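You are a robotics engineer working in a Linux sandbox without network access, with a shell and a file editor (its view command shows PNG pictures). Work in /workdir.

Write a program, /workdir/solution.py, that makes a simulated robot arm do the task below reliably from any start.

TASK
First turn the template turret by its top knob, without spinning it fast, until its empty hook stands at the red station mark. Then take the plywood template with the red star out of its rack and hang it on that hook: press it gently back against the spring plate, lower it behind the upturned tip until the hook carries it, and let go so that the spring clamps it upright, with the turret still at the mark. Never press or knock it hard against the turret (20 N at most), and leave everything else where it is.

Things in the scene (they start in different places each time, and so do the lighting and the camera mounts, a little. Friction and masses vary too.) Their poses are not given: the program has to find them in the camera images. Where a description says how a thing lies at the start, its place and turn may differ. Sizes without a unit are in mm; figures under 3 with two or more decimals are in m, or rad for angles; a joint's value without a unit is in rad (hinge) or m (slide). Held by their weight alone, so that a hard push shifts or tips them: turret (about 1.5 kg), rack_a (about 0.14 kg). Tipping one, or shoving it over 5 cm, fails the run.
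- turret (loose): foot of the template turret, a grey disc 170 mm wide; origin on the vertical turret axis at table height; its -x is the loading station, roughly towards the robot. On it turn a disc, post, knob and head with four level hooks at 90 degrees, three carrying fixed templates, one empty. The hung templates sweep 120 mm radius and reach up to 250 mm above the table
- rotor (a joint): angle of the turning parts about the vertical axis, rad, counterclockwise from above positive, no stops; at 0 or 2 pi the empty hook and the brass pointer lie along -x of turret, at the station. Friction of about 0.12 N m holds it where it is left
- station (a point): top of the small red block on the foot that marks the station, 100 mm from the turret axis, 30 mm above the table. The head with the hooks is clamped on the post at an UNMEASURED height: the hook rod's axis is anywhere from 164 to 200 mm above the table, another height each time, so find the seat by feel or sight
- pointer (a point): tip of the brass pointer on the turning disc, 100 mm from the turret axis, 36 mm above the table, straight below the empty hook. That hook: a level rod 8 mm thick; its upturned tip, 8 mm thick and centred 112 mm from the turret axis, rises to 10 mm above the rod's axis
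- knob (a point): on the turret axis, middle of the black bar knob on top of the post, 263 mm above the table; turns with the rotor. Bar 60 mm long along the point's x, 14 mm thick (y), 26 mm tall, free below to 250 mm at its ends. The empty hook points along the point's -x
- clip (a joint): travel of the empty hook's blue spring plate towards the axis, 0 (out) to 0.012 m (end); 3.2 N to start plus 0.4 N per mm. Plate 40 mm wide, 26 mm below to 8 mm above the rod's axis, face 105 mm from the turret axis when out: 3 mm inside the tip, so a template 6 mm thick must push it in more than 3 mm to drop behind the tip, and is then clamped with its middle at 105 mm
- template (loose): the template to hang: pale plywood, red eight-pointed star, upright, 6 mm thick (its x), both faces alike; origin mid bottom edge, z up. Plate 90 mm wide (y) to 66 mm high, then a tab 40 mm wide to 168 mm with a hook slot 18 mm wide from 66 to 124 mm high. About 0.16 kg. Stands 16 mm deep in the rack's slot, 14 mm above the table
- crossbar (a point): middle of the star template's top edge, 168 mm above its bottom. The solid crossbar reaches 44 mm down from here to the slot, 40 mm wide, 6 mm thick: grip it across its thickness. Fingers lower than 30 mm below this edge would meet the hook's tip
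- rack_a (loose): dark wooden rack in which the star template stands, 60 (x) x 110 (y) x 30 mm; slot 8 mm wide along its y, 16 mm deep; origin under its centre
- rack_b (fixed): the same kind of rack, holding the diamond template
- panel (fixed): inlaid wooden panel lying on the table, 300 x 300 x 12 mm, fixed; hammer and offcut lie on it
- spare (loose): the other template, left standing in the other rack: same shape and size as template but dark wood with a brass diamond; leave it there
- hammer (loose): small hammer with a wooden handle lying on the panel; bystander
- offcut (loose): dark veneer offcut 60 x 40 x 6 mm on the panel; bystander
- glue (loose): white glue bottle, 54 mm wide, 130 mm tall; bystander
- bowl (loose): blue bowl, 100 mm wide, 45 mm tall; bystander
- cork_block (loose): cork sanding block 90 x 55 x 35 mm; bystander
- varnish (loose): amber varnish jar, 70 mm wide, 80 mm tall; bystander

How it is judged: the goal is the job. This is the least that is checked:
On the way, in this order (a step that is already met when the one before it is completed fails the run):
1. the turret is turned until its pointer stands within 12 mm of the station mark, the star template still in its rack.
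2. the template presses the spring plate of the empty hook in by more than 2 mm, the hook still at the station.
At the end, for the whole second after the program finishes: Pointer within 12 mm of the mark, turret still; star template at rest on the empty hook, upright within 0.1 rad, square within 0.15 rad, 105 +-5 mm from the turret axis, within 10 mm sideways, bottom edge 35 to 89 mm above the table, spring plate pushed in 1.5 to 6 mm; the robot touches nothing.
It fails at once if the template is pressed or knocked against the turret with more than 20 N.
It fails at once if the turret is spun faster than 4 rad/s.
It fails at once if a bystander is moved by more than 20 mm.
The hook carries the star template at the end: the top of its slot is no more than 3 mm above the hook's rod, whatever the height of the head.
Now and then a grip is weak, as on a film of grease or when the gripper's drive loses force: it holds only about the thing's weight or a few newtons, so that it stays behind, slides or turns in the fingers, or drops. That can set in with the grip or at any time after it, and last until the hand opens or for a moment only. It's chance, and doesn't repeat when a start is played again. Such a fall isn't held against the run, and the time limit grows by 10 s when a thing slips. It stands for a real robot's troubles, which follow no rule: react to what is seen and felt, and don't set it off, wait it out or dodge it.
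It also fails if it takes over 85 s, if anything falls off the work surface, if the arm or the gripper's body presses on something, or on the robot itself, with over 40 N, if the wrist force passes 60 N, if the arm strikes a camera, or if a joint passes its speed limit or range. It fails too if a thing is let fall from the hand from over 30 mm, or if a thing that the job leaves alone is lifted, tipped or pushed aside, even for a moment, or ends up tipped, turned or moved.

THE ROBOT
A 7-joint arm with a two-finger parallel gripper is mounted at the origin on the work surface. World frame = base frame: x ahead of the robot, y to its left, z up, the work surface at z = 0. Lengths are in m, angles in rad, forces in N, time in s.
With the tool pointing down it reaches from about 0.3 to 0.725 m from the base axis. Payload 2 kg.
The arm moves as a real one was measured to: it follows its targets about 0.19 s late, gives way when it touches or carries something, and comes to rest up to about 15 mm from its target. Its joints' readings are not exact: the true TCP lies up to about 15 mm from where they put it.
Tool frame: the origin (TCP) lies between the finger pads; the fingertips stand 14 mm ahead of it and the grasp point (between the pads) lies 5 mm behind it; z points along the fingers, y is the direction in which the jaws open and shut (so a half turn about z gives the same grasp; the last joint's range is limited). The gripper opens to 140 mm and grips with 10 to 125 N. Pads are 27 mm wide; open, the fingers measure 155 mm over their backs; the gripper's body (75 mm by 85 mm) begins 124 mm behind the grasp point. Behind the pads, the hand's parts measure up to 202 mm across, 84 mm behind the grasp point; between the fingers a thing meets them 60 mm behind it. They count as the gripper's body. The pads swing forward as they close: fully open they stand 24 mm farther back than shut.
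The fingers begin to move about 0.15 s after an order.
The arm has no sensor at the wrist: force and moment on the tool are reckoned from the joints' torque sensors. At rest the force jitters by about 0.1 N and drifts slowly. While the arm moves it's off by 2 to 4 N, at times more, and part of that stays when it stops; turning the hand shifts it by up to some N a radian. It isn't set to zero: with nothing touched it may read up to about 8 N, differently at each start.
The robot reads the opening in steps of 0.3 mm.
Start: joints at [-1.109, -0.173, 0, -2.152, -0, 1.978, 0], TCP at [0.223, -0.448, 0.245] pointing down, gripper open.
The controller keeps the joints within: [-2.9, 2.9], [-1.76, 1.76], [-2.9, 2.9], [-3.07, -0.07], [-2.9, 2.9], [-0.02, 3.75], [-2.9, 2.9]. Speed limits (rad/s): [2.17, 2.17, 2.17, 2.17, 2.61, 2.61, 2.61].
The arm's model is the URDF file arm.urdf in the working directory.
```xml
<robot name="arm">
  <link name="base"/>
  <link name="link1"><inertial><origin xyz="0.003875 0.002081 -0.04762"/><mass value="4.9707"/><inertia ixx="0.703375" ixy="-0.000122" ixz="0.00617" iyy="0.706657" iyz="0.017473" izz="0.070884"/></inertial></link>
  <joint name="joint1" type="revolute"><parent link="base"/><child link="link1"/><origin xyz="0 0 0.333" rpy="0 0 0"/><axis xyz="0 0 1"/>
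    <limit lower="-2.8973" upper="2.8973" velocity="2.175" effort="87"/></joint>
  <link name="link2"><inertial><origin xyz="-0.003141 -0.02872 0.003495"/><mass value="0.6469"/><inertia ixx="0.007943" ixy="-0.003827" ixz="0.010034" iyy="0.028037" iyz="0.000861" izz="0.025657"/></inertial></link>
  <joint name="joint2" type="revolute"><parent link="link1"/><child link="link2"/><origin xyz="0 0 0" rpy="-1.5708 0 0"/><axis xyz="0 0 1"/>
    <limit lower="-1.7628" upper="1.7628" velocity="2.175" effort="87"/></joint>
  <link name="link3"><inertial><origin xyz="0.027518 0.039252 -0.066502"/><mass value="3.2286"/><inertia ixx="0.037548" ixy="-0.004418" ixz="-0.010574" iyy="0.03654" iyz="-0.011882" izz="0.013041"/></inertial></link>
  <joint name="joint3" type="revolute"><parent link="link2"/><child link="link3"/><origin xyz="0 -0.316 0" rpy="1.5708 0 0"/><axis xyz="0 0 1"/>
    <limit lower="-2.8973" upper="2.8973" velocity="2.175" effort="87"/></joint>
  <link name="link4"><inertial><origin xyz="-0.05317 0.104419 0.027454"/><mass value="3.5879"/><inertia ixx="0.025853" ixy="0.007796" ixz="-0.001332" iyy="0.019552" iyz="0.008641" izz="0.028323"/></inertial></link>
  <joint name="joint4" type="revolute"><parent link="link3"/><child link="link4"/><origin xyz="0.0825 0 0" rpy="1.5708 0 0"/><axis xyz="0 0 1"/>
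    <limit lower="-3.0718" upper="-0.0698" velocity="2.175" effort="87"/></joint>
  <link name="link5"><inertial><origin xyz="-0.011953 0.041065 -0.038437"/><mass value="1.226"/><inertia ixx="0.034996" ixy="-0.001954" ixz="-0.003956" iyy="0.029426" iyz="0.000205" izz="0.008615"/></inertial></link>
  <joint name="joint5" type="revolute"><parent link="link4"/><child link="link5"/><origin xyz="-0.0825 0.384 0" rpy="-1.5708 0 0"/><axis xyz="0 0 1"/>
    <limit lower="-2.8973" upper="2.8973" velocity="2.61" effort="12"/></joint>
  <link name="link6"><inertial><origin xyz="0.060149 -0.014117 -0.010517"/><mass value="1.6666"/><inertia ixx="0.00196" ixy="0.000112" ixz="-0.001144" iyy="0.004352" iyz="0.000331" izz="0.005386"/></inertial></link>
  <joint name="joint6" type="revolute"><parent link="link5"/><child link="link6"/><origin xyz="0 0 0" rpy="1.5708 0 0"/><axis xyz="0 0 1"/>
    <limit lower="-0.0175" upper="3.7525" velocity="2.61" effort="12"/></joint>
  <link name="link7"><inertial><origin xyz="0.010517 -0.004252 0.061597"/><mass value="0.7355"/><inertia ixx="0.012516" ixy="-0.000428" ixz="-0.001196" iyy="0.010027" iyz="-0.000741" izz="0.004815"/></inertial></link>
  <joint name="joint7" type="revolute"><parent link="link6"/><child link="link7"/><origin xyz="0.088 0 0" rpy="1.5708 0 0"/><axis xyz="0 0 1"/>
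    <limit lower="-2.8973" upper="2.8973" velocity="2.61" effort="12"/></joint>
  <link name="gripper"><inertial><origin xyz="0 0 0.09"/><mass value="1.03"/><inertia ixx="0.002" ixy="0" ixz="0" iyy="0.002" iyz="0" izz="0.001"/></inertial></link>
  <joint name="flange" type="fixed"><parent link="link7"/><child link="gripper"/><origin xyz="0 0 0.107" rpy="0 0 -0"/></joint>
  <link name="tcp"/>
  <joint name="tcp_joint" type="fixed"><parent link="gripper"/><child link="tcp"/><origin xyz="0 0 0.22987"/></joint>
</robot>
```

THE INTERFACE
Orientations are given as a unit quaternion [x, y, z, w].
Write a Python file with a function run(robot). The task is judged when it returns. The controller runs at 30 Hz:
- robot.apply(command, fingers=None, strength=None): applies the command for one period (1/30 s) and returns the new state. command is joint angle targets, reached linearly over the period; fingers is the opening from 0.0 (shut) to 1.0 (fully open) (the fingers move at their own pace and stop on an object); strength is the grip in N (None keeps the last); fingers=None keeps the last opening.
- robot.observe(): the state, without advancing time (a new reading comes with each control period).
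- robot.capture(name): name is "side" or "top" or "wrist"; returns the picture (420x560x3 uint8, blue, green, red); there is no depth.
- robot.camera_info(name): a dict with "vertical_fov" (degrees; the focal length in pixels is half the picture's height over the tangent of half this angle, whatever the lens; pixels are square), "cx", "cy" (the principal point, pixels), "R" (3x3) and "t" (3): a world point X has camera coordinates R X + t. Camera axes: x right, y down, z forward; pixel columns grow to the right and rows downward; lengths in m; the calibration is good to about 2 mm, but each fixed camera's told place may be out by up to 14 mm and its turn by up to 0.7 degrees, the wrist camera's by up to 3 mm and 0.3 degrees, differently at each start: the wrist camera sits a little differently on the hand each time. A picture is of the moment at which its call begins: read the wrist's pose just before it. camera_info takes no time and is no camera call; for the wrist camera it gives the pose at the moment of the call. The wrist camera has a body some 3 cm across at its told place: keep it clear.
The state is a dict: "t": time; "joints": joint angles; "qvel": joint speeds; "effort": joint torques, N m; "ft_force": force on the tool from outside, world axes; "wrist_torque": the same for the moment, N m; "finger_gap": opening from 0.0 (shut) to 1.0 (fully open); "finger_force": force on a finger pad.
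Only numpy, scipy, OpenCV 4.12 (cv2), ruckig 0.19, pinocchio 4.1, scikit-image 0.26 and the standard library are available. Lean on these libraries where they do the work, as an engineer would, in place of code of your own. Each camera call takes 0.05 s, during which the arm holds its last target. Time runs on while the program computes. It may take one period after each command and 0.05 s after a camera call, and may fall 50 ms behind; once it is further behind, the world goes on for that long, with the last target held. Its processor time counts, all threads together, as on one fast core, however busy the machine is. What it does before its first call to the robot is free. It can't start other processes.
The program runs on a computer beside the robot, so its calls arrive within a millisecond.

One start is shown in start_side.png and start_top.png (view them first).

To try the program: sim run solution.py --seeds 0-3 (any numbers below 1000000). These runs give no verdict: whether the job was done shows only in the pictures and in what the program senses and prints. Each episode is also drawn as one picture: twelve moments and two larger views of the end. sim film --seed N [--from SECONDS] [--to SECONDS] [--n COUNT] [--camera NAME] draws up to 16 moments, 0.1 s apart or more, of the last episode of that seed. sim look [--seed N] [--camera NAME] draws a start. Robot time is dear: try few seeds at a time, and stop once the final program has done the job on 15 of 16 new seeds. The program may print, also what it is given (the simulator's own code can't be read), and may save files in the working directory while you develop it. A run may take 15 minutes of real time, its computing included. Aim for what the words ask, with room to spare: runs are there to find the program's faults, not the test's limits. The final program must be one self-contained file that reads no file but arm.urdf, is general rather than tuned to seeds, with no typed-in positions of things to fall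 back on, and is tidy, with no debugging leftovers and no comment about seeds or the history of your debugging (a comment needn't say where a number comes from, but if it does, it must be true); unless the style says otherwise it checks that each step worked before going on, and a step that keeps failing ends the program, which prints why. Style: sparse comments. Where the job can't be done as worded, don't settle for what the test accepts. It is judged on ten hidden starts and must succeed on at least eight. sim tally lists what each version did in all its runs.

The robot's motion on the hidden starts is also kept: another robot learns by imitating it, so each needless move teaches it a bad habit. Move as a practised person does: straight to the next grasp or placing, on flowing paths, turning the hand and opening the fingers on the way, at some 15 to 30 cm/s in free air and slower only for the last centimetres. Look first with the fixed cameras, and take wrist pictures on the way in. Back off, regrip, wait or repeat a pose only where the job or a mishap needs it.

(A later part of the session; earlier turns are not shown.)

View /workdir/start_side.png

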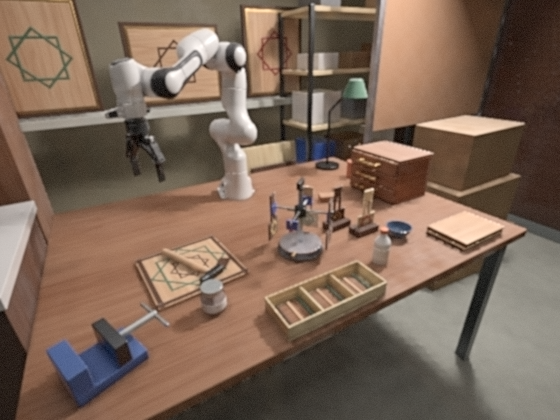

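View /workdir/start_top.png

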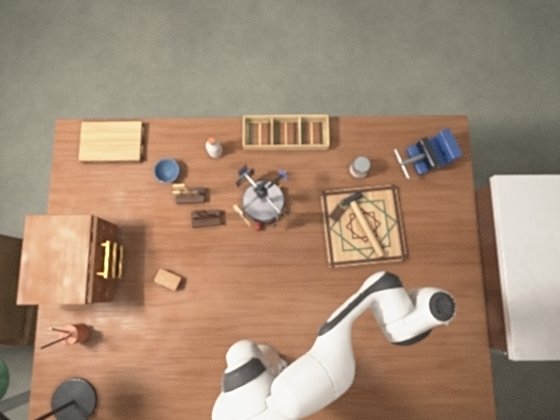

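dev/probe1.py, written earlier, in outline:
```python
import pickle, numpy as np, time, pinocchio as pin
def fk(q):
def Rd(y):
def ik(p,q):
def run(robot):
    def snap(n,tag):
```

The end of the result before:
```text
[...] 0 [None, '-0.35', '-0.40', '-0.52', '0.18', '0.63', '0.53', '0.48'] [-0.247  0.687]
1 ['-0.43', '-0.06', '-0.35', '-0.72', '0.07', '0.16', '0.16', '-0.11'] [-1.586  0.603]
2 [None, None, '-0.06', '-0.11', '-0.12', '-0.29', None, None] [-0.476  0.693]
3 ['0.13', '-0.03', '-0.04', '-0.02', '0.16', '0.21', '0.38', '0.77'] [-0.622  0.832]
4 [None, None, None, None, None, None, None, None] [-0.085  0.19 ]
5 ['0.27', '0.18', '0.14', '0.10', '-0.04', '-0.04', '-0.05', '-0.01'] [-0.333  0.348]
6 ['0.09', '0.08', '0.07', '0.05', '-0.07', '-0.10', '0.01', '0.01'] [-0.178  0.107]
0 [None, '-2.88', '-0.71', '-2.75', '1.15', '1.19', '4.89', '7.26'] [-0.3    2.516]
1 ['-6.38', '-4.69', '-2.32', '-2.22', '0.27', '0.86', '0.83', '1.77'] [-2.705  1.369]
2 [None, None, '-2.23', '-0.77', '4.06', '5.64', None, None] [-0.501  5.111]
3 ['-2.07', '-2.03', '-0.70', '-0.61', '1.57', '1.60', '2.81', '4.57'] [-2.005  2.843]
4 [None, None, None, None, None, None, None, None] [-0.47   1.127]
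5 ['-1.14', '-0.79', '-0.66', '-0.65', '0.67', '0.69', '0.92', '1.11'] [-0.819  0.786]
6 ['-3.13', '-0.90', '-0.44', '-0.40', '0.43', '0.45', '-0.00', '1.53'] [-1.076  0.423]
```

```bash
cd /workdir; cat > dev/armsim.py <<'E'
import numpy as np, pinocchio as pin
m=pin.buildModelFromUrdf('/workdir/arm.urdf'); d=m.createData(); G=m.getFrameId('gripper'); F=m.getFrameId('tcp')
class Sim:
    def __init__(s,x,q,n=4):
        s.x=x; s.q=q.copy(); s.v=np.zeros(7); s.c=q.copy(); s.cf=q.copy(); s.n=n; s.fr=np.zeros(7); s.ext=None; s.t=0
    def step(s,c,T=1/30):
        x=s.x; n=int(round(s.n*T*30)); h=T/n; c0=s.c
        J=pin.computeFrameJacobian(m,d,s.q,G,pin.LOCAL_WORLD_ALIGNED); A=J[:3].T@J[:3]; B=J[3:].T@J[3:]
        K=np.diag(x[:7])+x[14]*A+x[15]*B; D=np.diag(x[7:14])+x[16]*A+x[17]*B
        M=pin.crba(m,d,s.q); M=np.triu(M)+np.triu(M,1).T+np.eye(7)*x[26]
        b=pin.nonLinearEffects(m,d,s.q,s.v).copy()-pin.computeGeneralizedGravity(m,d,s.q)
        H=M+h*D; Hi=np.linalg.inv(H); f=x[18:25]; dg=np.diag(Hi)*h
        for k in range(n):
            s.cf+=(c0+(c-c0)*(k+1)/n-s.cf)*min(1,h/(x[25]+h))
            ex=0 if s.ext is None else s.ext(s.q,s.v)
            v=Hi@(M@s.v+h*(K@(s.cf-s.q)-b+s.fr+ex))
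            for _ in range(2):
                for j in range(7):
                    nf=min(f[j],max(-f[j],s.fr[j]-v[j]/dg[j])); v+=Hi[:,j]*(h*(nf-s.fr[j])); s.fr[j]=nf
            s.v=v; s.q=s.q+h*v
        s.c=c.copy(); s.t+=T
E
cat > dev/id3.py <<'E'
import os; os.environ['OMP_NUM_THREADS']='1';os.environ['OPENBLAS_NUM_THREADS']='1'
import pickle,glob,sys; sys.path.insert(0,'dev')
from armsim import *
from scipy.optimize import least_squares
from multiprocessing import Pool
np.set_printoptions(precision=3,suppress=True,linewidth=200)
L=[pickle.load(open(p,'rb'))[0] for p in sorted(glob.glob('dev/p1_*'))]
x0=np.r_[40,30,50,25,35,25,10,4,6,5,5,3,2,1,750,15,37,2,1.0,1,1,1,.6,.6,.4,0.02,0.1]
def res(z):
    x=x0*np.exp(z); o=[]
    for log in L:
        s=Sim(x,log[0][2]['joints'],2); t=log[0][2]['t']
        for r,c,st in log[1:]:
            if st['t']-t>0.04: s.step(s.c,st['t']-t-1/30)
            s.step(c); t=st['t']; o.append(s.q-st['joints'])
    return np.r_[np.ravel(o)*1e3,z*8]
P=Pool(4)
def jac(z):
    r=P.map(res,[z]+[z+.01*e for e in np.eye(len(z))]); return (np.array(r[1:])-r[0]).T/.01
r=least_squares(res,np.zeros(len(x0)),jac,max_nfev=25); x=x0*np.exp(r.x); print(x); print(r.fun[:-27].reshape(-1,7).std(0)); np.save('dev/arm.npy',x)
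E
time python dev/id3.py
```

```text
[ 18.984  24.415  38.596  17.135  35.     22.669   9.722   2.386   7.155   3.372   3.518   3.005   2.434   1.118 366.585   8.509  32.255   1.153   0.701   0.753   0.705   0.975   0.6     0.422
   0.297   0.089   0.085]
[0.803 2.235 1.216 1.819 0.003 1.671 1.011]

real	0m23.211s
user	1m11.799s
sys	0m0.159s
```

```bash
cd /workdir; cat > dev/eng.py <<'E'
import numpy as np, cv2, pinocchio as pin
from scipy.ndimage import map_coordinates
K1=[0.0]
def rz(a):
    c,s=np.cos(a),np.sin(a); return np.array([[c,-s,0],[s,c,0],[0,0,1.]])
def se3(R=np.eye(3),p=(0,0,0)):
    T=np.eye(4);T[:3,:3]=R;T[:3,3]=p;return T
def move(T,P): return P@T[:3,:3].T+T[:3,3]
class View:
    def __init__(s,im,i):
        s.im=im; s.T=se3(i['R'],i['t']); s.f=210/np.tan(np.radians(i['vertical_fov']/2)); s.c=np.array([i['cx'],i['cy']]); s.k=0
    def px(s,P):
        C=move(s.T,P); u=C[...,:2]/C[...,2:]
        return s.c+s.f*u*(1+s.k*(u*u).sum(-1,keepdims=True))
    @property
    def eye(s): return -s.T[:3,:3].T@s.T[:3,3]
DARK=np.array([-.33,-.33,-.33]); BLUE=np.array([1,0,-1.]); RED=np.array([0,-1,1.]); PALE=np.array([0,1,0.]); STEEL=np.array([1,0,0.]); BRASS=np.array([-1,1.5,-.3])
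class Box:
    def __init__(s,g,x,y,z,col=None,top=False,step=3):
        s.g=g; s.lo,s.hi=np.sort(np.array([x,y,z],float),1).T/1e3; s.col=col; s.top=top; s.step=step/1e3
    def outline(s,eye):
        P,T,O=[],[],[]
        seen=np.array([eye<s.lo,eye>s.hi]); b=np.array([s.lo,s.hi])
        for a in range(3):
            i,j=(a+1)%3,(a+2)%3; n=max(1,int((s.hi[a]-s.lo[a])/s.step))
            for u in (0,1):
                for v in (0,1):
                    if (((i==2 and u) or (j==2 and v)) if s.top else seen[u,i]!=seen[v,j]):
                        p=np.zeros((n,3)); p[:,a]=s.lo[a]+(s.hi[a]-s.lo[a])*(np.arange(n)+1)/(n+1); p[:,i]=b[u,i]; p[:,j]=b[v,j]
                        o=(s.lo+s.hi)/2-p; o[:,a]=0
                        if s.top: o[:,2]=0
                        P.append(p);T.append(np.tile(np.eye(3)[a],(n,1)));O.append(o)
        return np.vstack(P),np.vstack(T),np.vstack(O)
    def hides(s,eye,P):
        D=P-eye+1e-12; a=(s.lo-eye)/D; b=(s.hi-eye)/D
        n=np.minimum(a,b).max(1); f=np.maximum(a,b).min(1); return (n<f)&(n<0.995)&(f>0)
class Ring:
    def __init__(s,g,r,z,col,n=72,far=None): s.g=g;s.r=r/1e3;s.z=z/1e3;s.col=col;s.n=n;s.far=far
    def outline(s,eye):
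        a=np.arange(s.n)*2*np.pi/s.n; u=np.c_[np.cos(a),np.sin(a),0*a]
        return u*s.r+[0,0,s.z],np.c_[-u[:,1],u[:,0],0*a],-u
    def hides(s,eye,P):
        t=(s.z-eye[2])/(P[:,2]-eye[2]); Q=eye+t[:,None]*(P-eye); return (t<0.995)&(np.hypot(Q[:,0],Q[:,1])<s.r)
class Rod:
    def __init__(s,g,x,r,col): s.g=g;s.x=np.array(x)/1e3;s.r=r/1e3;s.col=col;s.box=Box(g,x,(-r,r),(-r*.7,r*.7))
    def outline(s,eye):
        n=np.cross([1,0,0],eye);n/=np.linalg.norm(n); x=np.arange(s.x[0]+.002,s.x[1]-.001,.005)[:,None]*[1,0,0]
        o=np.repeat([n,-n],len(x),0); return np.vstack([x,x])+o*s.r,np.tile([1.,0,0],(len(o),1)),-o
    def hides(s,eye,P): return s.box.hides(eye,P)
def samples(view,parts,G):
    inv={g:np.linalg.inv(T) for g,T in G.items()}; eye=view.eye; rows=[]
    for k,p in enumerate(parts):
        if p.col is None: continue
        P,T,O=p.outline(move(inv[p.g],eye)); R=G[p.g][:3,:3]
        rows.append((np.full(len(P),k),P,move(G[p.g],P),T@R.T,O@R.T,np.tile(p.col,(len(P),1))))
    k,L,W,T,O,col=map(np.concatenate,zip(*rows))
    uv=view.px(W); t=view.px(W+1e-3*T)-uv; t/=np.linalg.norm(t,axis=1,keepdims=True)+1e-9; n=t[:,::-1]*[1,-1]
    n*=np.sign(((view.px(W+.01*O)-uv)*n).sum(1))[:,None]
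    ok=((uv>6)&(uv<[554,414])).all(1)
    for j,p in enumerate(parts): ok&=~p.hides(move(inv[p.g],eye),move(inv[p.g],W-0))|(k==j)
    return k[ok],L[ok],W[ok],uv[ok],n[ok],col[ok]
def search(view,uv,n,col,reach):
    s=np.arange(-reach-1,reach+1.01,.5); t=n[:,::-1]*[1,-1]
    prof=0
    im=view.im.astype(np.float32)
    for o in (-1,0,1):
        g=(uv[:,None]+o*t[:,None]+s[None,:,None]*n[:,None]).astype(np.float32)
        prof=prof+np.einsum('nsc,nc->ns',cv2.remap(im,g[...,0],g[...,1],cv2.INTER_CUBIC),col)/3
    gr=prof[:,2:]-prof[:,:-2]; s=s[1:-1]
    pk=(gr[:,1:-1]>=gr[:,2:])&(gr[:,1:-1]>gr[:,:-2]); sc=np.where(pk,gr[:,1:-1],0)*np.exp(-.5*(s[1:-1]/reach)**2)
    i=sc.argmax(1)+1; r=np.arange(len(i)); a,b,c=gr[r,i-1],gr[r,i],gr[r,i+1]
    off=s[i]+.25*(a-c)/np.minimum(a-2*b+c,-1e-6)
    return np.clip(off,-reach-1,reach+1),np.where(sc.max(1)>0,b,0)
def draw(view,uv,n,off,w,z=3):
    im=cv2.resize(view.im,None,fx=z,fy=z,interpolation=cv2.INTER_CUBIC)
    for p,m,o,ww in zip(uv,n,off,w):
        q=tuple(((p+.5)*z-.5).round().astype(int)); cv2.circle(im,q,1,(0,255,0) if ww>.3 else (255,0,255),-1)
    return im
E
cat > dev/cal.py <<'E'
import sys,pickle,glob; sys.path.insert(0,'dev')
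from eng import *
from probe1 import fk
np.set_printoptions(precision=2,suppress=True,linewidth=200)
L=[pickle.load(open(p,'rb'))[1] for p in sorted(glob.glob('dev/p1_*'))]
def turret():
    P=[Ring('rotor',80,34,STEEL),Box('rotor',(-30,30),(-7,7),(250,276),DARK),Box('rotor',(76,100),(-3,3),(33,37),BRASS),
       Box('foot',(85,115),(-6,6),(0,30),RED),Box('plate',(101,105),(-20,20),(-26,8),BLUE),Rod('head',(30,101),6,DARK),
       Ring('head',22,16,None),Ring('head',22,-16,None),Ring('rotor',18,248,None),Box('rotor',(-9,9),(-9,9),(35,249))]
    for k in (1,2,3):
        g='arm%d'%k; P+=[Rod(g,(22,98),4,None),Box(g,(98,102),(-20,20),(-26,8),BLUE),Box(g,(102,108),(-20,20),(-54,48)),Box(g,(102,108),(-45,45),(-120,-54))]
    return P
def hand(gap):
    w=70*gap; return [Box('tool',(-14,14),(s*(w+.0),s*(w+10)),(-60,14-24*gap**2)) for s in (1,-1)]+[Box('tool',(-20,20),(s*(w+2),s*(w+45)),(-130,-35-24*gap**2)) for s in (1,-1)]
def groups(x):
    B=se3(pin.exp3(np.r_[x[3:5],0]),x[:3])@se3(p=(0,0,-.2)); G=dict(foot=B@se3(rz(x[7])),rotor=B@se3(rz(x[5])))
    G['head']=G['rotor']@se3(p=(0,0,x[6])); G['plate']=G['head']
    for k in (1,2,3): G['arm%d'%k]=G['head']@se3(rz(k*np.pi/2))
    return G
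def fit(view,x0,sig,parts,extra,reaches=(10,8,5,3,2,2),groups=groups):
    x=x0.copy()
    for reach in reaches:
        k,Lc,W,uv,n,col=samples(view,parts,{**groups(x),**extra}); off,st=search(view,uv,n,col,reach); tgt=uv+off[:,None]*n
        names=np.array([parts[i].g for i in k])
        def res(x):
            G={**groups(x),**extra}; W=np.empty_like(Lc)
            for g in set(names): W[names==g]=move(G[g],Lc[names==g])
            return ((view.px(W)-tgt)*n).sum(1)
        r=res(x); J=np.array([(res(x+1e-5*e)-r)/1e-5 for e in np.eye(len(x))]).T; dx=0*x
        for _ in range(5):
            w=np.clip(st/25,0,1)**2/(1+((r+J@dx)/(reach*.3))**2)**2
            H=J.T@(J*w[:,None])+np.diag(sig**-2.); dx=np.linalg.solve(H,-J.T@(w*r)-(x-x0)/sig**2)
        x=x+dx
    return x,(uv,n,off,w,k,Lc,tgt),H
if __name__=='__main__':
  ims=[];out=[]
  for k,x in enumerate([[.646,-.072,.2,0,0,1.41,.185,np.pi-.17],[.523,-.066,.2,0,0,-.64,.185,np.pi+.22]]):
    P={}
    for j,p in enumerate(L[k]):
        if p['n']=='wrist': P[p['tag']+(str(j) if 'm' in p['tag'] else '')]=p
    x=np.array(x)
    for tag in ['b','bm5','bm4','c','d','e','f']:
        p=P[tag]; v=View(p['im'],p['i']); T=fk(p['s']['joints']).homogeneous
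        if tag in('b','c'): pass
        best=None
        for t in range(25 if tag=='b' else 8):
            xi=x+np.random.randn(8)*[.007,.007,.002,0,0,.02,.003,.02]*(t>0)*(1 if tag=='b' else .5)
            r=fit(v,xi,np.array([.02,.02,.02,.02,.02,.1,.02,.1]),turret()+hand(p['s']['finger_gap']),dict(tool=T))
            if best is None or r[1][3].sum()>best[1][3].sum(): best=r
        x,(uv,n,off,w,kk,Lc,tgt),H=best; print(k,tag,x*[1e3,1e3,1e3,1e3,1e3,1,1e3,1],'%.0f/%d'%(w.sum(),len(w)),np.array([np.median(off[(kk==i)&(w>.2)]) if ((kk==i)&(w>.2)).any() else 9 for i in range(6)]))
        out.append((k,tag,p,x))
        if tag in ('b','d','f'):
            c=np.clip(uv.mean(0).astype(int),[130,110],[430,310])*3; ims.append(draw(v,uv,n,off,w)[c[1]-330:c[1]+330,c[0]-390:c[0]+390])
  cv2.imwrite('dev/a.png',np.hstack([np.vstack(ims[:3]),np.vstack(ims[3:])])); pickle.dump(out,open('dev/fits.pkl','wb'))
E
python dev/cal.py
```

View /workdir/dev/a.png

```text
0 b [653.88 -86.01 185.6  -28.28 -34.35   1.39 186.47   2.99] 150/374 [ 0.01 -0.55  9.    9.   -0.   -0.08]
0 bm5 [654.61 -87.88 200.34 -28.24 -24.55   1.39 170.04   2.97] 121/361 [ 0.19 -0.07 -0.39  9.   -0.01 -0.09]
0 bm4 [658.   -88.02 195.35 -22.21 -19.31   1.41 168.13   2.97] 49/226 [ 0.16  0.    0.08 -0.04  0.04  9.  ]
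0 c [653.6  -84.6  217.48 -13.48   1.72   1.39 153.94   2.97] 144/338 [-0.07 -0.01  0.21  9.    0.03 -0.1 ]
0 d [652.02 -83.02 189.34  -4.79 -27.36   1.39 181.56   2.99] 139/356 [ 0.09  0.01  9.    9.    0.03 -0.28]
0 e [652.3  -83.92 189.43  -2.91 -64.52   1.39 184.57   2.98] 113/319 [-0.06  0.06 -0.24  0.05 -0.21 -0.19]
0 f [651.27 -82.31 191.85  -2.46 -69.25   1.4  182.05   2.97] 76/225 [ 0.    0.71 -0.1  -0.01 -0.12 -0.32]
1 b [511.43 -73.39 202.43  -5.01 -29.45  -0.64 183.7    3.39] 36/398 [-0.14 -0.02  9.    9.    9.   -0.02]
1 bm5 [511.76 -77.36 186.05   2.93 -42.42  -0.57 189.7    3.39] 25/404 [ 0.02 -0.11  9.    9.    9.   -0.11]
1 bm4 [519.72 -73.42 176.28  10.14 -42.83  -0.63 196.1    3.39] 13/329 [-0.02  0.04  0.08  9.    9.    0.09]
1 c [512.26 -73.05 206.77  33.42 -46.54  -0.68 197.95   3.39] 29/290 [-0.12 -0.08  9.    9.    9.    0.19]
1 d [513.77 -72.81 204.14  27.61 -34.28  -0.68 189.22   3.38] 28/284 [ 0.08  0.06  9.    9.    9.   -0.07]
1 e [524.01 -64.35 192.64  19.64 -59.4   -0.64 178.2    3.38] 32/313 [-0.04  0.05  9.    9.    9.    0.01]
1 f [528.05 -68.03 192.92  37.8  -41.01  -0.67 168.26   3.37] 22/250 [-0.07  0.09  9.    9.    9.    0.08]
```

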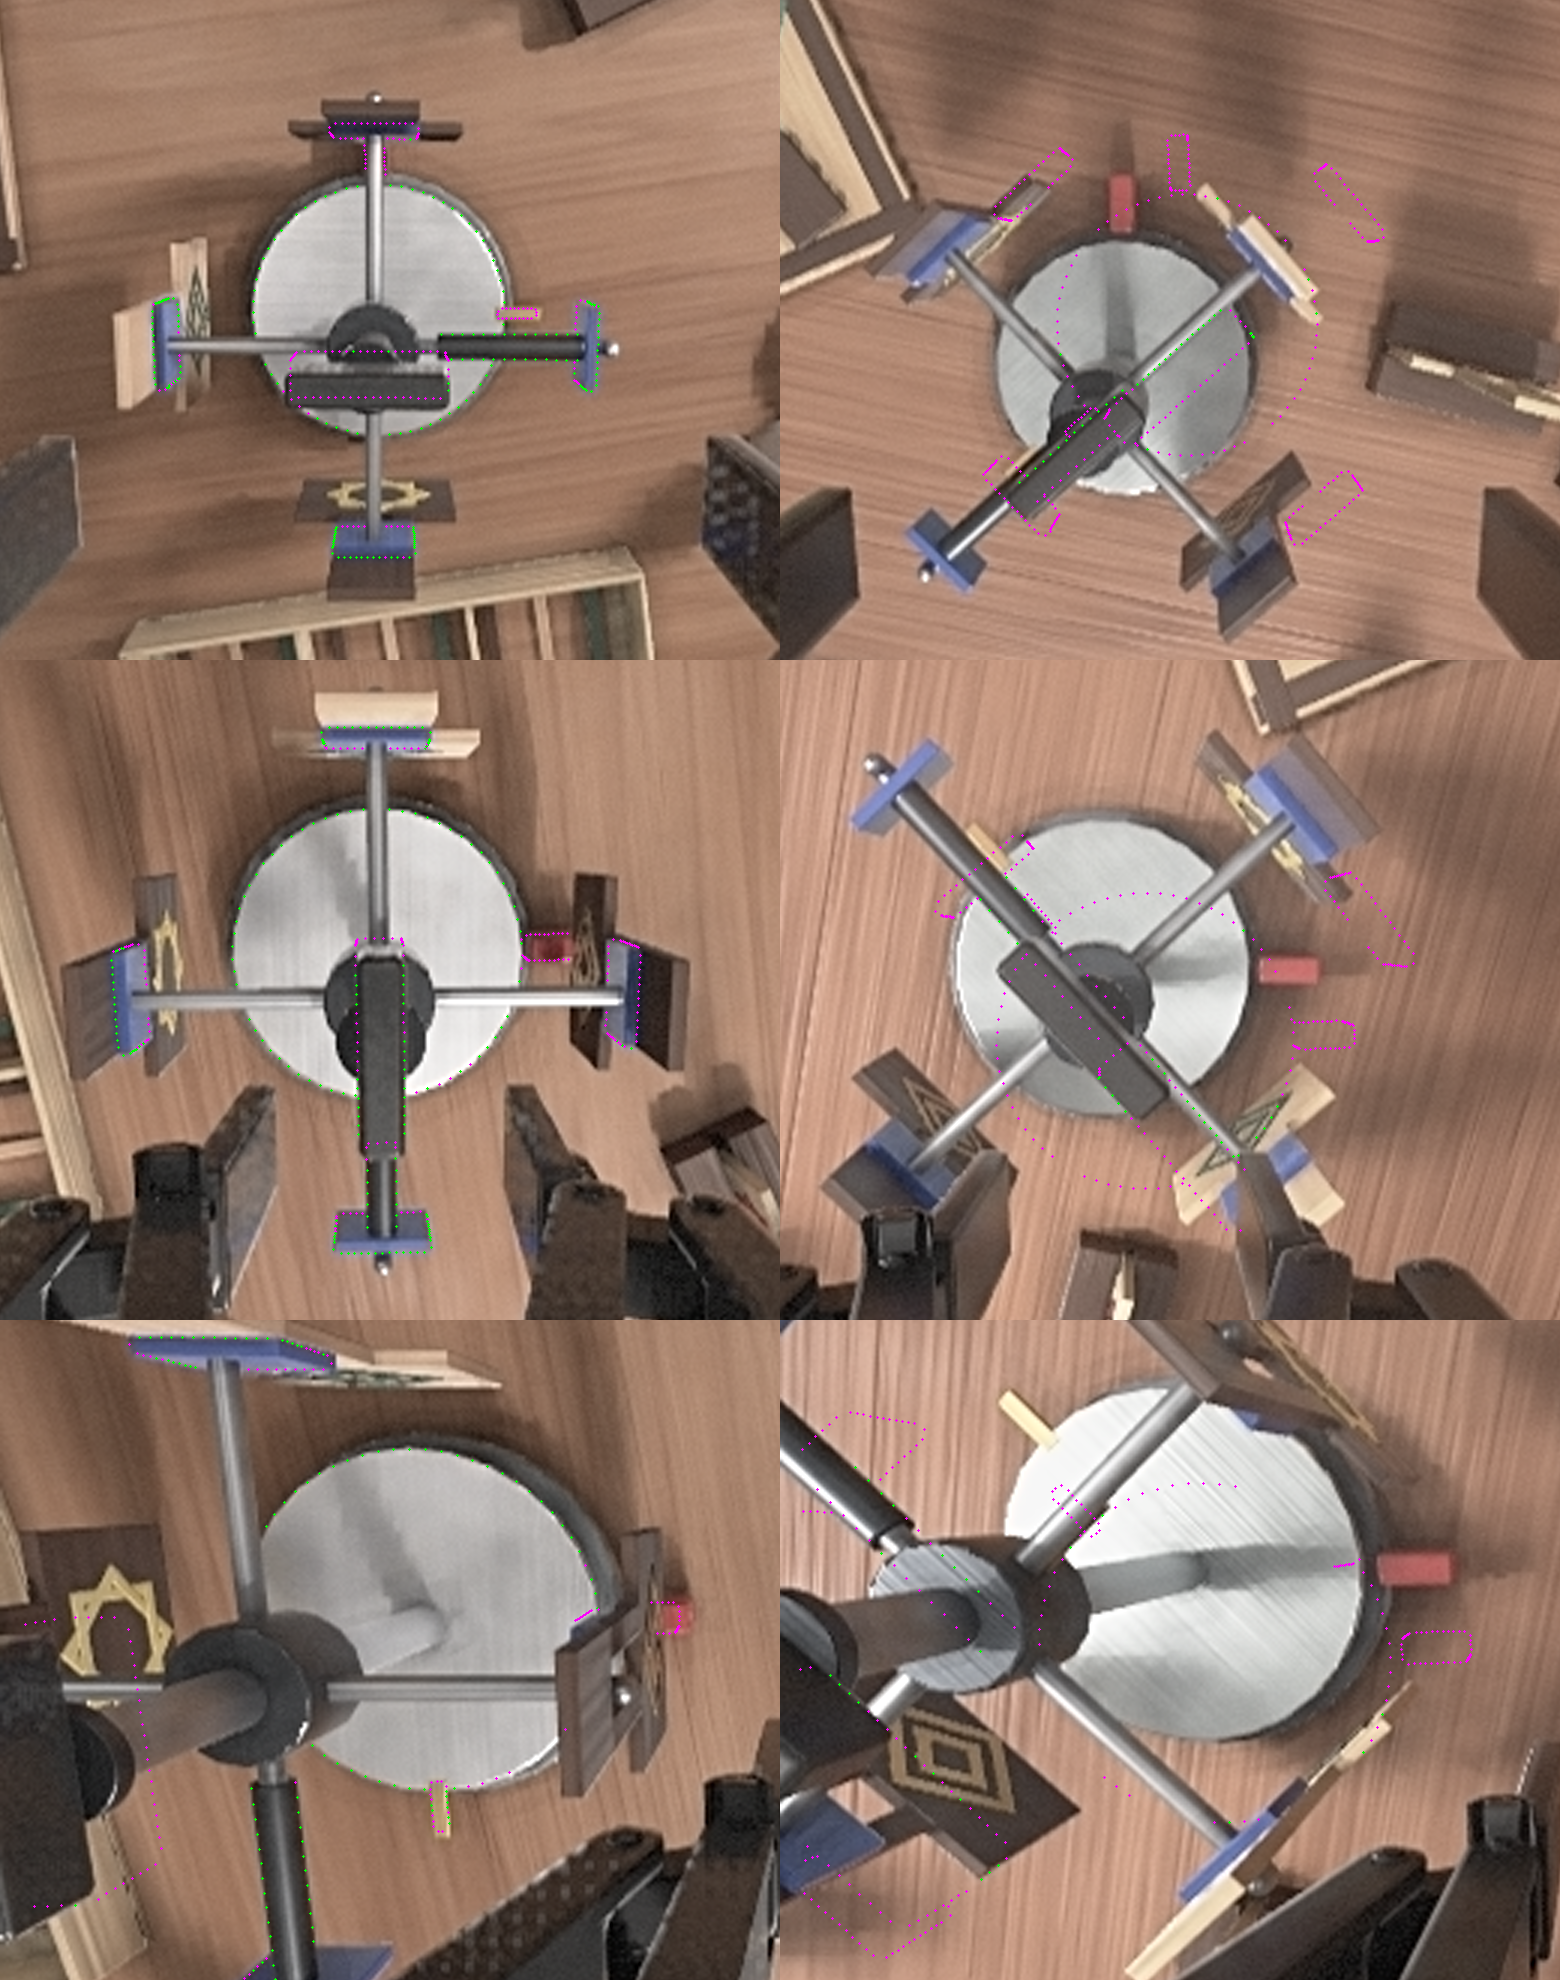

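```bash
cd /workdir; cat > dev/bundle.py <<'E'
import sys,pickle,glob; sys.path.insert(0,'dev')
from cal import *
import collections
def coarse(view,uv,n,col,R):
    im=cv2.GaussianBlur(view.im,(0,0),1.2).astype(np.float32); gx=cv2.Sobel(im,-1,1,0)/8; gy=cv2.Sobel(im,-1,0,1)/8
    gx,gy=[np.pad(g,((R,R),(R,R),(0,0))) for g in (gx,gy)]; S=0
    for (u,v),m,c in zip(uv.round().astype(int),n,col):
        S=S+np.clip((gx[v:v+2*R+1,u:u+2*R+1]*m[0]+gy[v:v+2*R+1,u:u+2*R+1]*m[1])@c,-3,8)
    j,i=np.unravel_index(S.argmax(),S.shape); return np.array([i-R,j-R])
def tur():
    P=turret()
    for i,g in enumerate(['disc','knob','ptr','sta','plate','sleeve']): P[i].g=g
    for p in P:
        if p.col is BLUE and p.g.startswith('arm'): p.g='pl'+p.g[-1]
    return P
def tem():
    return [Box('tem',(-3,3),(-20,20),(138,182),PALE,top=True,step=2),Box('tem',(-3,3),(20,45),(14,80),PALE,top=True),Box('tem',(-3,3),(-45,-20),(14,80),PALE,top=True),Box('tem',(-3,3),(9,20),(14,138)),Box('tem',(-3,3),(-20,-9),(14,138)),Box('rack',(-30,30),(-55,55),(0,30),DARK)]
V={} # name -> (value, sigma)
def add(n,v,s): V[n]=[np.atleast_1d(np.array(v,float)),np.atleast_1d(np.array(v,float)),np.ones(np.size(v))*s]
add('k',0,.1); add('f',0,1e-6); add('disc',[0,0],[.05,.01]); add('ptr',[0,0,0],[.003,.2,.002]); add('sta',[0,0,0],[.003,.2,.2]); add('plate',[0],.3); add('pl',[0,0,0],[.003,.3,.003]); add('sleeve',0,.2); add('knob',[0,0],[.03,.05])
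for k,(x,t) in enumerate([([.652,-.084,1.39,.185,2.98],[.462,.105,.3]),([.523,-.066,-.64,.185,3.36],[.475,.137,0])]):
    add('tu%d'%k,x,.1); add('te%d'%k,t+[0,0],[.1,.1,.1,.002,.002]); add('q%d'%k,np.zeros(7),.01); add('c%d'%k,np.zeros(6),[.002]*3+[.003]*3)
views=[(k,p) for k in (0,1) for p in L[k] if p['n']=='wrist' and p['tag']!='0']
for j in range(len(views)): add('v%d'%j,np.zeros(6),[float(sys.argv[1])]*3+[1e-6]*3)
def scale(s,c=(0,0,0)): return se3(p=c)@se3(np.diag(s))@se3(p=-np.array(c))
def scene(j,X):
    k,p=views[j]; v=View(p['im'],p['i']); q=p['s']['joints']; T0=fk(q).homogeneous; T=fk(q+X['q%d'%k]).homogeneous
    c=X['c%d'%k]; v.T=se3(pin.exp3(c[3:]),c[:3])@v.T@T0@np.linalg.inv(T)@se3(p=X['v%d'%j][:3]); v.k=X['k'][0]; v.f*=1+X['f'][0]
    t=X['tu%d'%k]; G=groups(np.r_[t[:2],.2,0,0,t[2:]]); G['tool']=T
    G['disc']=G['rotor']@se3(p=(0,0,X['disc'][1]))@scale([1+X['disc'][0]]*2+[1]); G['knob']=G['rotor']@scale([1+X['knob'][0],1+X['knob'][1],1])
    a=X['ptr'];G['ptr']=G['rotor']@se3(p=(a[0],0,a[2]))@scale([1,1+a[1],1]); a=X['sta'];G['sta']=G['foot']@se3(p=(a[0],0,0))@scale([1+a[2],1+a[1],1],(.1,0,0))
    G['plate']=G['head']@scale([1+X['plate'][0],1,1],(.105,0,0)); G['sleeve']=G['head']@scale([1]+[1+X['sleeve'][0]]*2); a=X['pl']
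    for i in '123': G['pl'+i]=G['arm'+i]@se3(p=(a[0],0,a[2]))@scale([1+a[1],1,1],(.102,0,0))
    t=X['te%d'%k]; G['tem']=se3(rz(t[2]),(t[0],t[1],0)); G['rack']=G['tem']@se3(p=(t[3],t[4],0))
    return v,G
cur=lambda:{n:v[0].copy() for n,v in V.items()}
for it,reach in enumerate([0,0,6,5,4,3,3,2,2,2,2]):
    X=cur(); M=[]
    for j,(k,p) in enumerate(views):
        v,G=scene(j,X); parts=tur()+tem()+hand(p['s']['finger_gap'])
        kk,Lc,W,uv,n,col=samples(v,parts,G); names=np.array([parts[i].g for i in kk]); sh=np.zeros_like(uv)
        if reach==0:
            ist=np.isin(names,['tem','rack']); use=(ist&(p['tag'] in 'ghi'))|(~ist&(p['tag'] in 'bcde'))
            if not use.any(): M.append(None); continue
            kk,Lc,uv,n,col,names=[a[use] for a in (kk,Lc,uv,n,col,names)]; sh=coarse(v,uv,n,col,35)
        off,st=search(v,uv+sh,n,col,reach or 4); M.append((names,Lc,uv+sh+off[:,None]*n,n,st,uv))
    def res(j,X):
        names,Lc,tgt,n,st,_=M[j]; v,G=scene(j,X); W=np.empty_like(Lc)
        for g in set(names): W[names==g]=move(G[g],Lc[names==g])
        return ((v.px(W)-tgt)*n).sum(1)
    idx=[(n,i) for n in V for i in range(len(V[n][0]))]; Js=[];rs=[];ss=[];vj=[]
    for j,(k,p) in enumerate(views):
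        if M[j] is None: continue
        r=res(j,X); J=np.zeros((len(r),len(idx)))
        for c,(n,i) in enumerate(idx):
            if n[0]=='v' and n!='v%d'%j or n[0]!='v' and n[-1]==str(1-k): continue
            X[n][i]+=1e-6; J[:,c]=(res(j,X)-r)/1e-6; X[n][i]-=1e-6
        Js.append(J);rs.append(r);ss.append(M[j][4]);vj.append(np.full(len(r),j))
    J,r,st,vj=map(np.concatenate,(Js,rs,ss,vj)); sig=np.concatenate([v[2] for v in V.values()]); dv=np.concatenate([v[0]-v[1] for v in V.values()]); dx=0*dv
    for m in range(10):
        w=np.clip(st/25,0,1)**2/(1+((r+J@dx)/(reach*.35 if reach else 30/(m+1)**1.2))**2)**2*(1 if reach else .05)
        H=J.T@(J*w[:,None])+np.diag(sig**-2.); dx=np.linalg.solve(H,-J.T@(w*r)-dv/sig**2)
    for c,(n,i) in enumerate(idx): V[n][0][i]+=dx[c]
    e=r+J@dx; print(reach,w.sum(),np.median(np.abs(e[st>15])))
sd=np.sqrt(np.diag(np.linalg.inv(H)))
for n in V:
    print(n,V[n][0]*1e3,np.array([sd[c] for c,(a,i) in enumerate(idx) if a==n])*1e3 if n[0]!='v' else (views[int(n[1:])][1]['tag'],np.median(np.abs(e[(st>15)&(vj==int(n[1:]))])).round(2)))
pickle.dump(cur(),open('dev/bundle.pkl','wb'))
ims=[]
for j in (3,5,9,15,18,21):
    names,Lc,tgt,n,st,uv=M[j]; v,G=scene(j,cur()); c=(np.array([270,200]) if j!=18 else np.array([130,170]))*3
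    ims.append(draw(v,uv,n,st,w[vj==j])[c[1]-330:c[1]+330,c[0]-390:c[0]+390])
cv2.imwrite('dev/a.png',np.hstack([np.vstack(ims[:3]),np.vstack(ims[3:])]))
E
time python dev/bundle.py 0.001
```

View /workdir/dev/a.png

```text
0 80.70077497270361 0.3673015790455354
0 105.93938458219964 0.28405877779572397
6 5339.155499594707 0.21065221504621
5 5318.590223613723 0.1992837079497212
4 5214.931392177452 0.1892893961905536
3 4994.308417464654 0.17673845589696227
3 5002.246685284615 0.174147354797721
2 4554.9283016761965 0.1684151250126445
2 4557.721957256111 0.1668137351588544
2 4558.572923897866 0.16571808783057002
2 4558.987111302504 0.16406923299826587
k [-1.79] [1.43]
f [-0.] [0.]
disc [-33.12   1.19] [1.06 0.44]
ptr [-0.97 58.79  1.31] [ 0.51 50.7   0.6 ]
sta [-0.42 -3.52  9.96] [ 0.36 39.22 24.02]
plate [204.96] [34.29]
pl [  0.06 196.87  -0.14] [ 0.16 34.45  0.41]
sleeve [45.11] [9.73]
knob [ -34.03 -174.57] [ 3.52 10.5 ]
tu0 [ 643.34  -72.37 1407.73  167.09 3006.93] [ 1.19  6.54 10.58  0.32 11.37]
te0 [451.13 121.51 291.7    0.51  -1.76] [ 1.62  4.57 10.7   0.13  0.2 ]
q0 [ -0.52   0.77   7.97  -6.11  12.6  -14.52 -10.86] [9.82 3.22 2.33 4.45 0.76 3.69 3.92]
c0 [ 1.05  1.07  0.5  -1.77 -3.98  0.01] [0.63 0.48 1.49 0.78 0.9  2.83]
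tu1 [ 536.2   -88.04 -605.67  180.05 3368.21] [ 1.39  5.59 10.77  0.35 11.02]
te1 [488.56 117.35 -26.41  -1.31   5.37] [ 1.67  5.1  10.89  0.15  0.2 ]
q1 [  0.06  -0.89  12.98  -7.76  12.97 -14.63 -11.03] [9.83 3.62 3.06 4.74 1.05 3.94 3.92]
c1 [-1.41  0.35  0.84 -2.13 -2.25  0.76] [0.6  0.55 1.53 0.7  0.88 2.82]
v0 [ 0.22  0.01 -0.19  0.    0.    0.  ] ('a', np.float64(0.15))
v1 [ 0.09 -0.08  0.09  0.    0.    0.  ] ('bm', np.float64(0.13))
v2 [ 0.02 -0.03 -0.19  0.    0.    0.  ] ('bm', np.float64(0.15))
v3 [0.01 0.07 0.19 0.   0.   0.  ] ('b', np.float64(0.14))
v4 [-0.07  0.12 -0.12  0.    0.    0.  ] ('c', np.float64(0.12))
v5 [ 0.13 -0.18 -0.06  0.    0.    0.  ] ('d', np.float64(0.2))
v6 [ 0.07 -0.25  0.12  0.    0.    0.  ] ('e', np.float64(0.17))
v7 [-0.05 -0.19 -0.    0.    0.    0.  ] ('f', np.float64(0.17))
v8 [ 0.05  0.23 -0.18  0.    0.    0.  ] ('g', np.float64(0.19))
v9 [-0.18  0.04  0.12  0.    0.    0.  ] ('h', np.float64(0.15))
v10 [-0.09  0.12  0.01  0.    0.    0.  ] ('i', np.float64(0.13))
v11 [-0.21  0.13  0.15  0.    0.    0.  ] ('j', np.float64(0.17))
v12 [ 0.08 -0.05 -0.38  0.    0.    0.  ] ('a', np.float64(0.29))
v13 [-0.12 -0.27 -0.14  0.    0.    0.  ] ('bm', np.float64(0.16))
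v14 [-0.05 -0.18  0.05  0.    0.    0.  ] ('bm', np.float64(0.16))
v15 [-0.    0.13  0.26  0.    0.    0.  ] ('b', np.float64(0.15))
v16 [-0.13  0.11  0.02  0.    0.    0.  ] ('c', np.float64(0.18))
v17 [0.15 0.28 0.05 0.   0.   0.  ] ('d', np.float64(0.26))
v18 [ 0.07 -0.35 -0.12  0.    0.    0.  ] ('e', np.float64(0.2))
v19 [-0.02 -0.33 -0.1   0.    0.    0.  ] ('f', np.float64(0.2))
v20 [ 0.02  0.17 -0.    0.    0.    0.  ] ('g', np.float64(0.15))
v21 [-0.    0.16 -0.04  0.    0.    0.  ] ('h', np.float64(0.18))
v22 [0.02 0.15 0.05 0.   0.   0.  ] ('i', np.float64(0.18))
v23 [-0.01  0.17  0.15  0.    0.    0.  ] ('j', np.float64(0.17))

real	0m8.728s
user	0m15.444s
sys	0m0.364s
```

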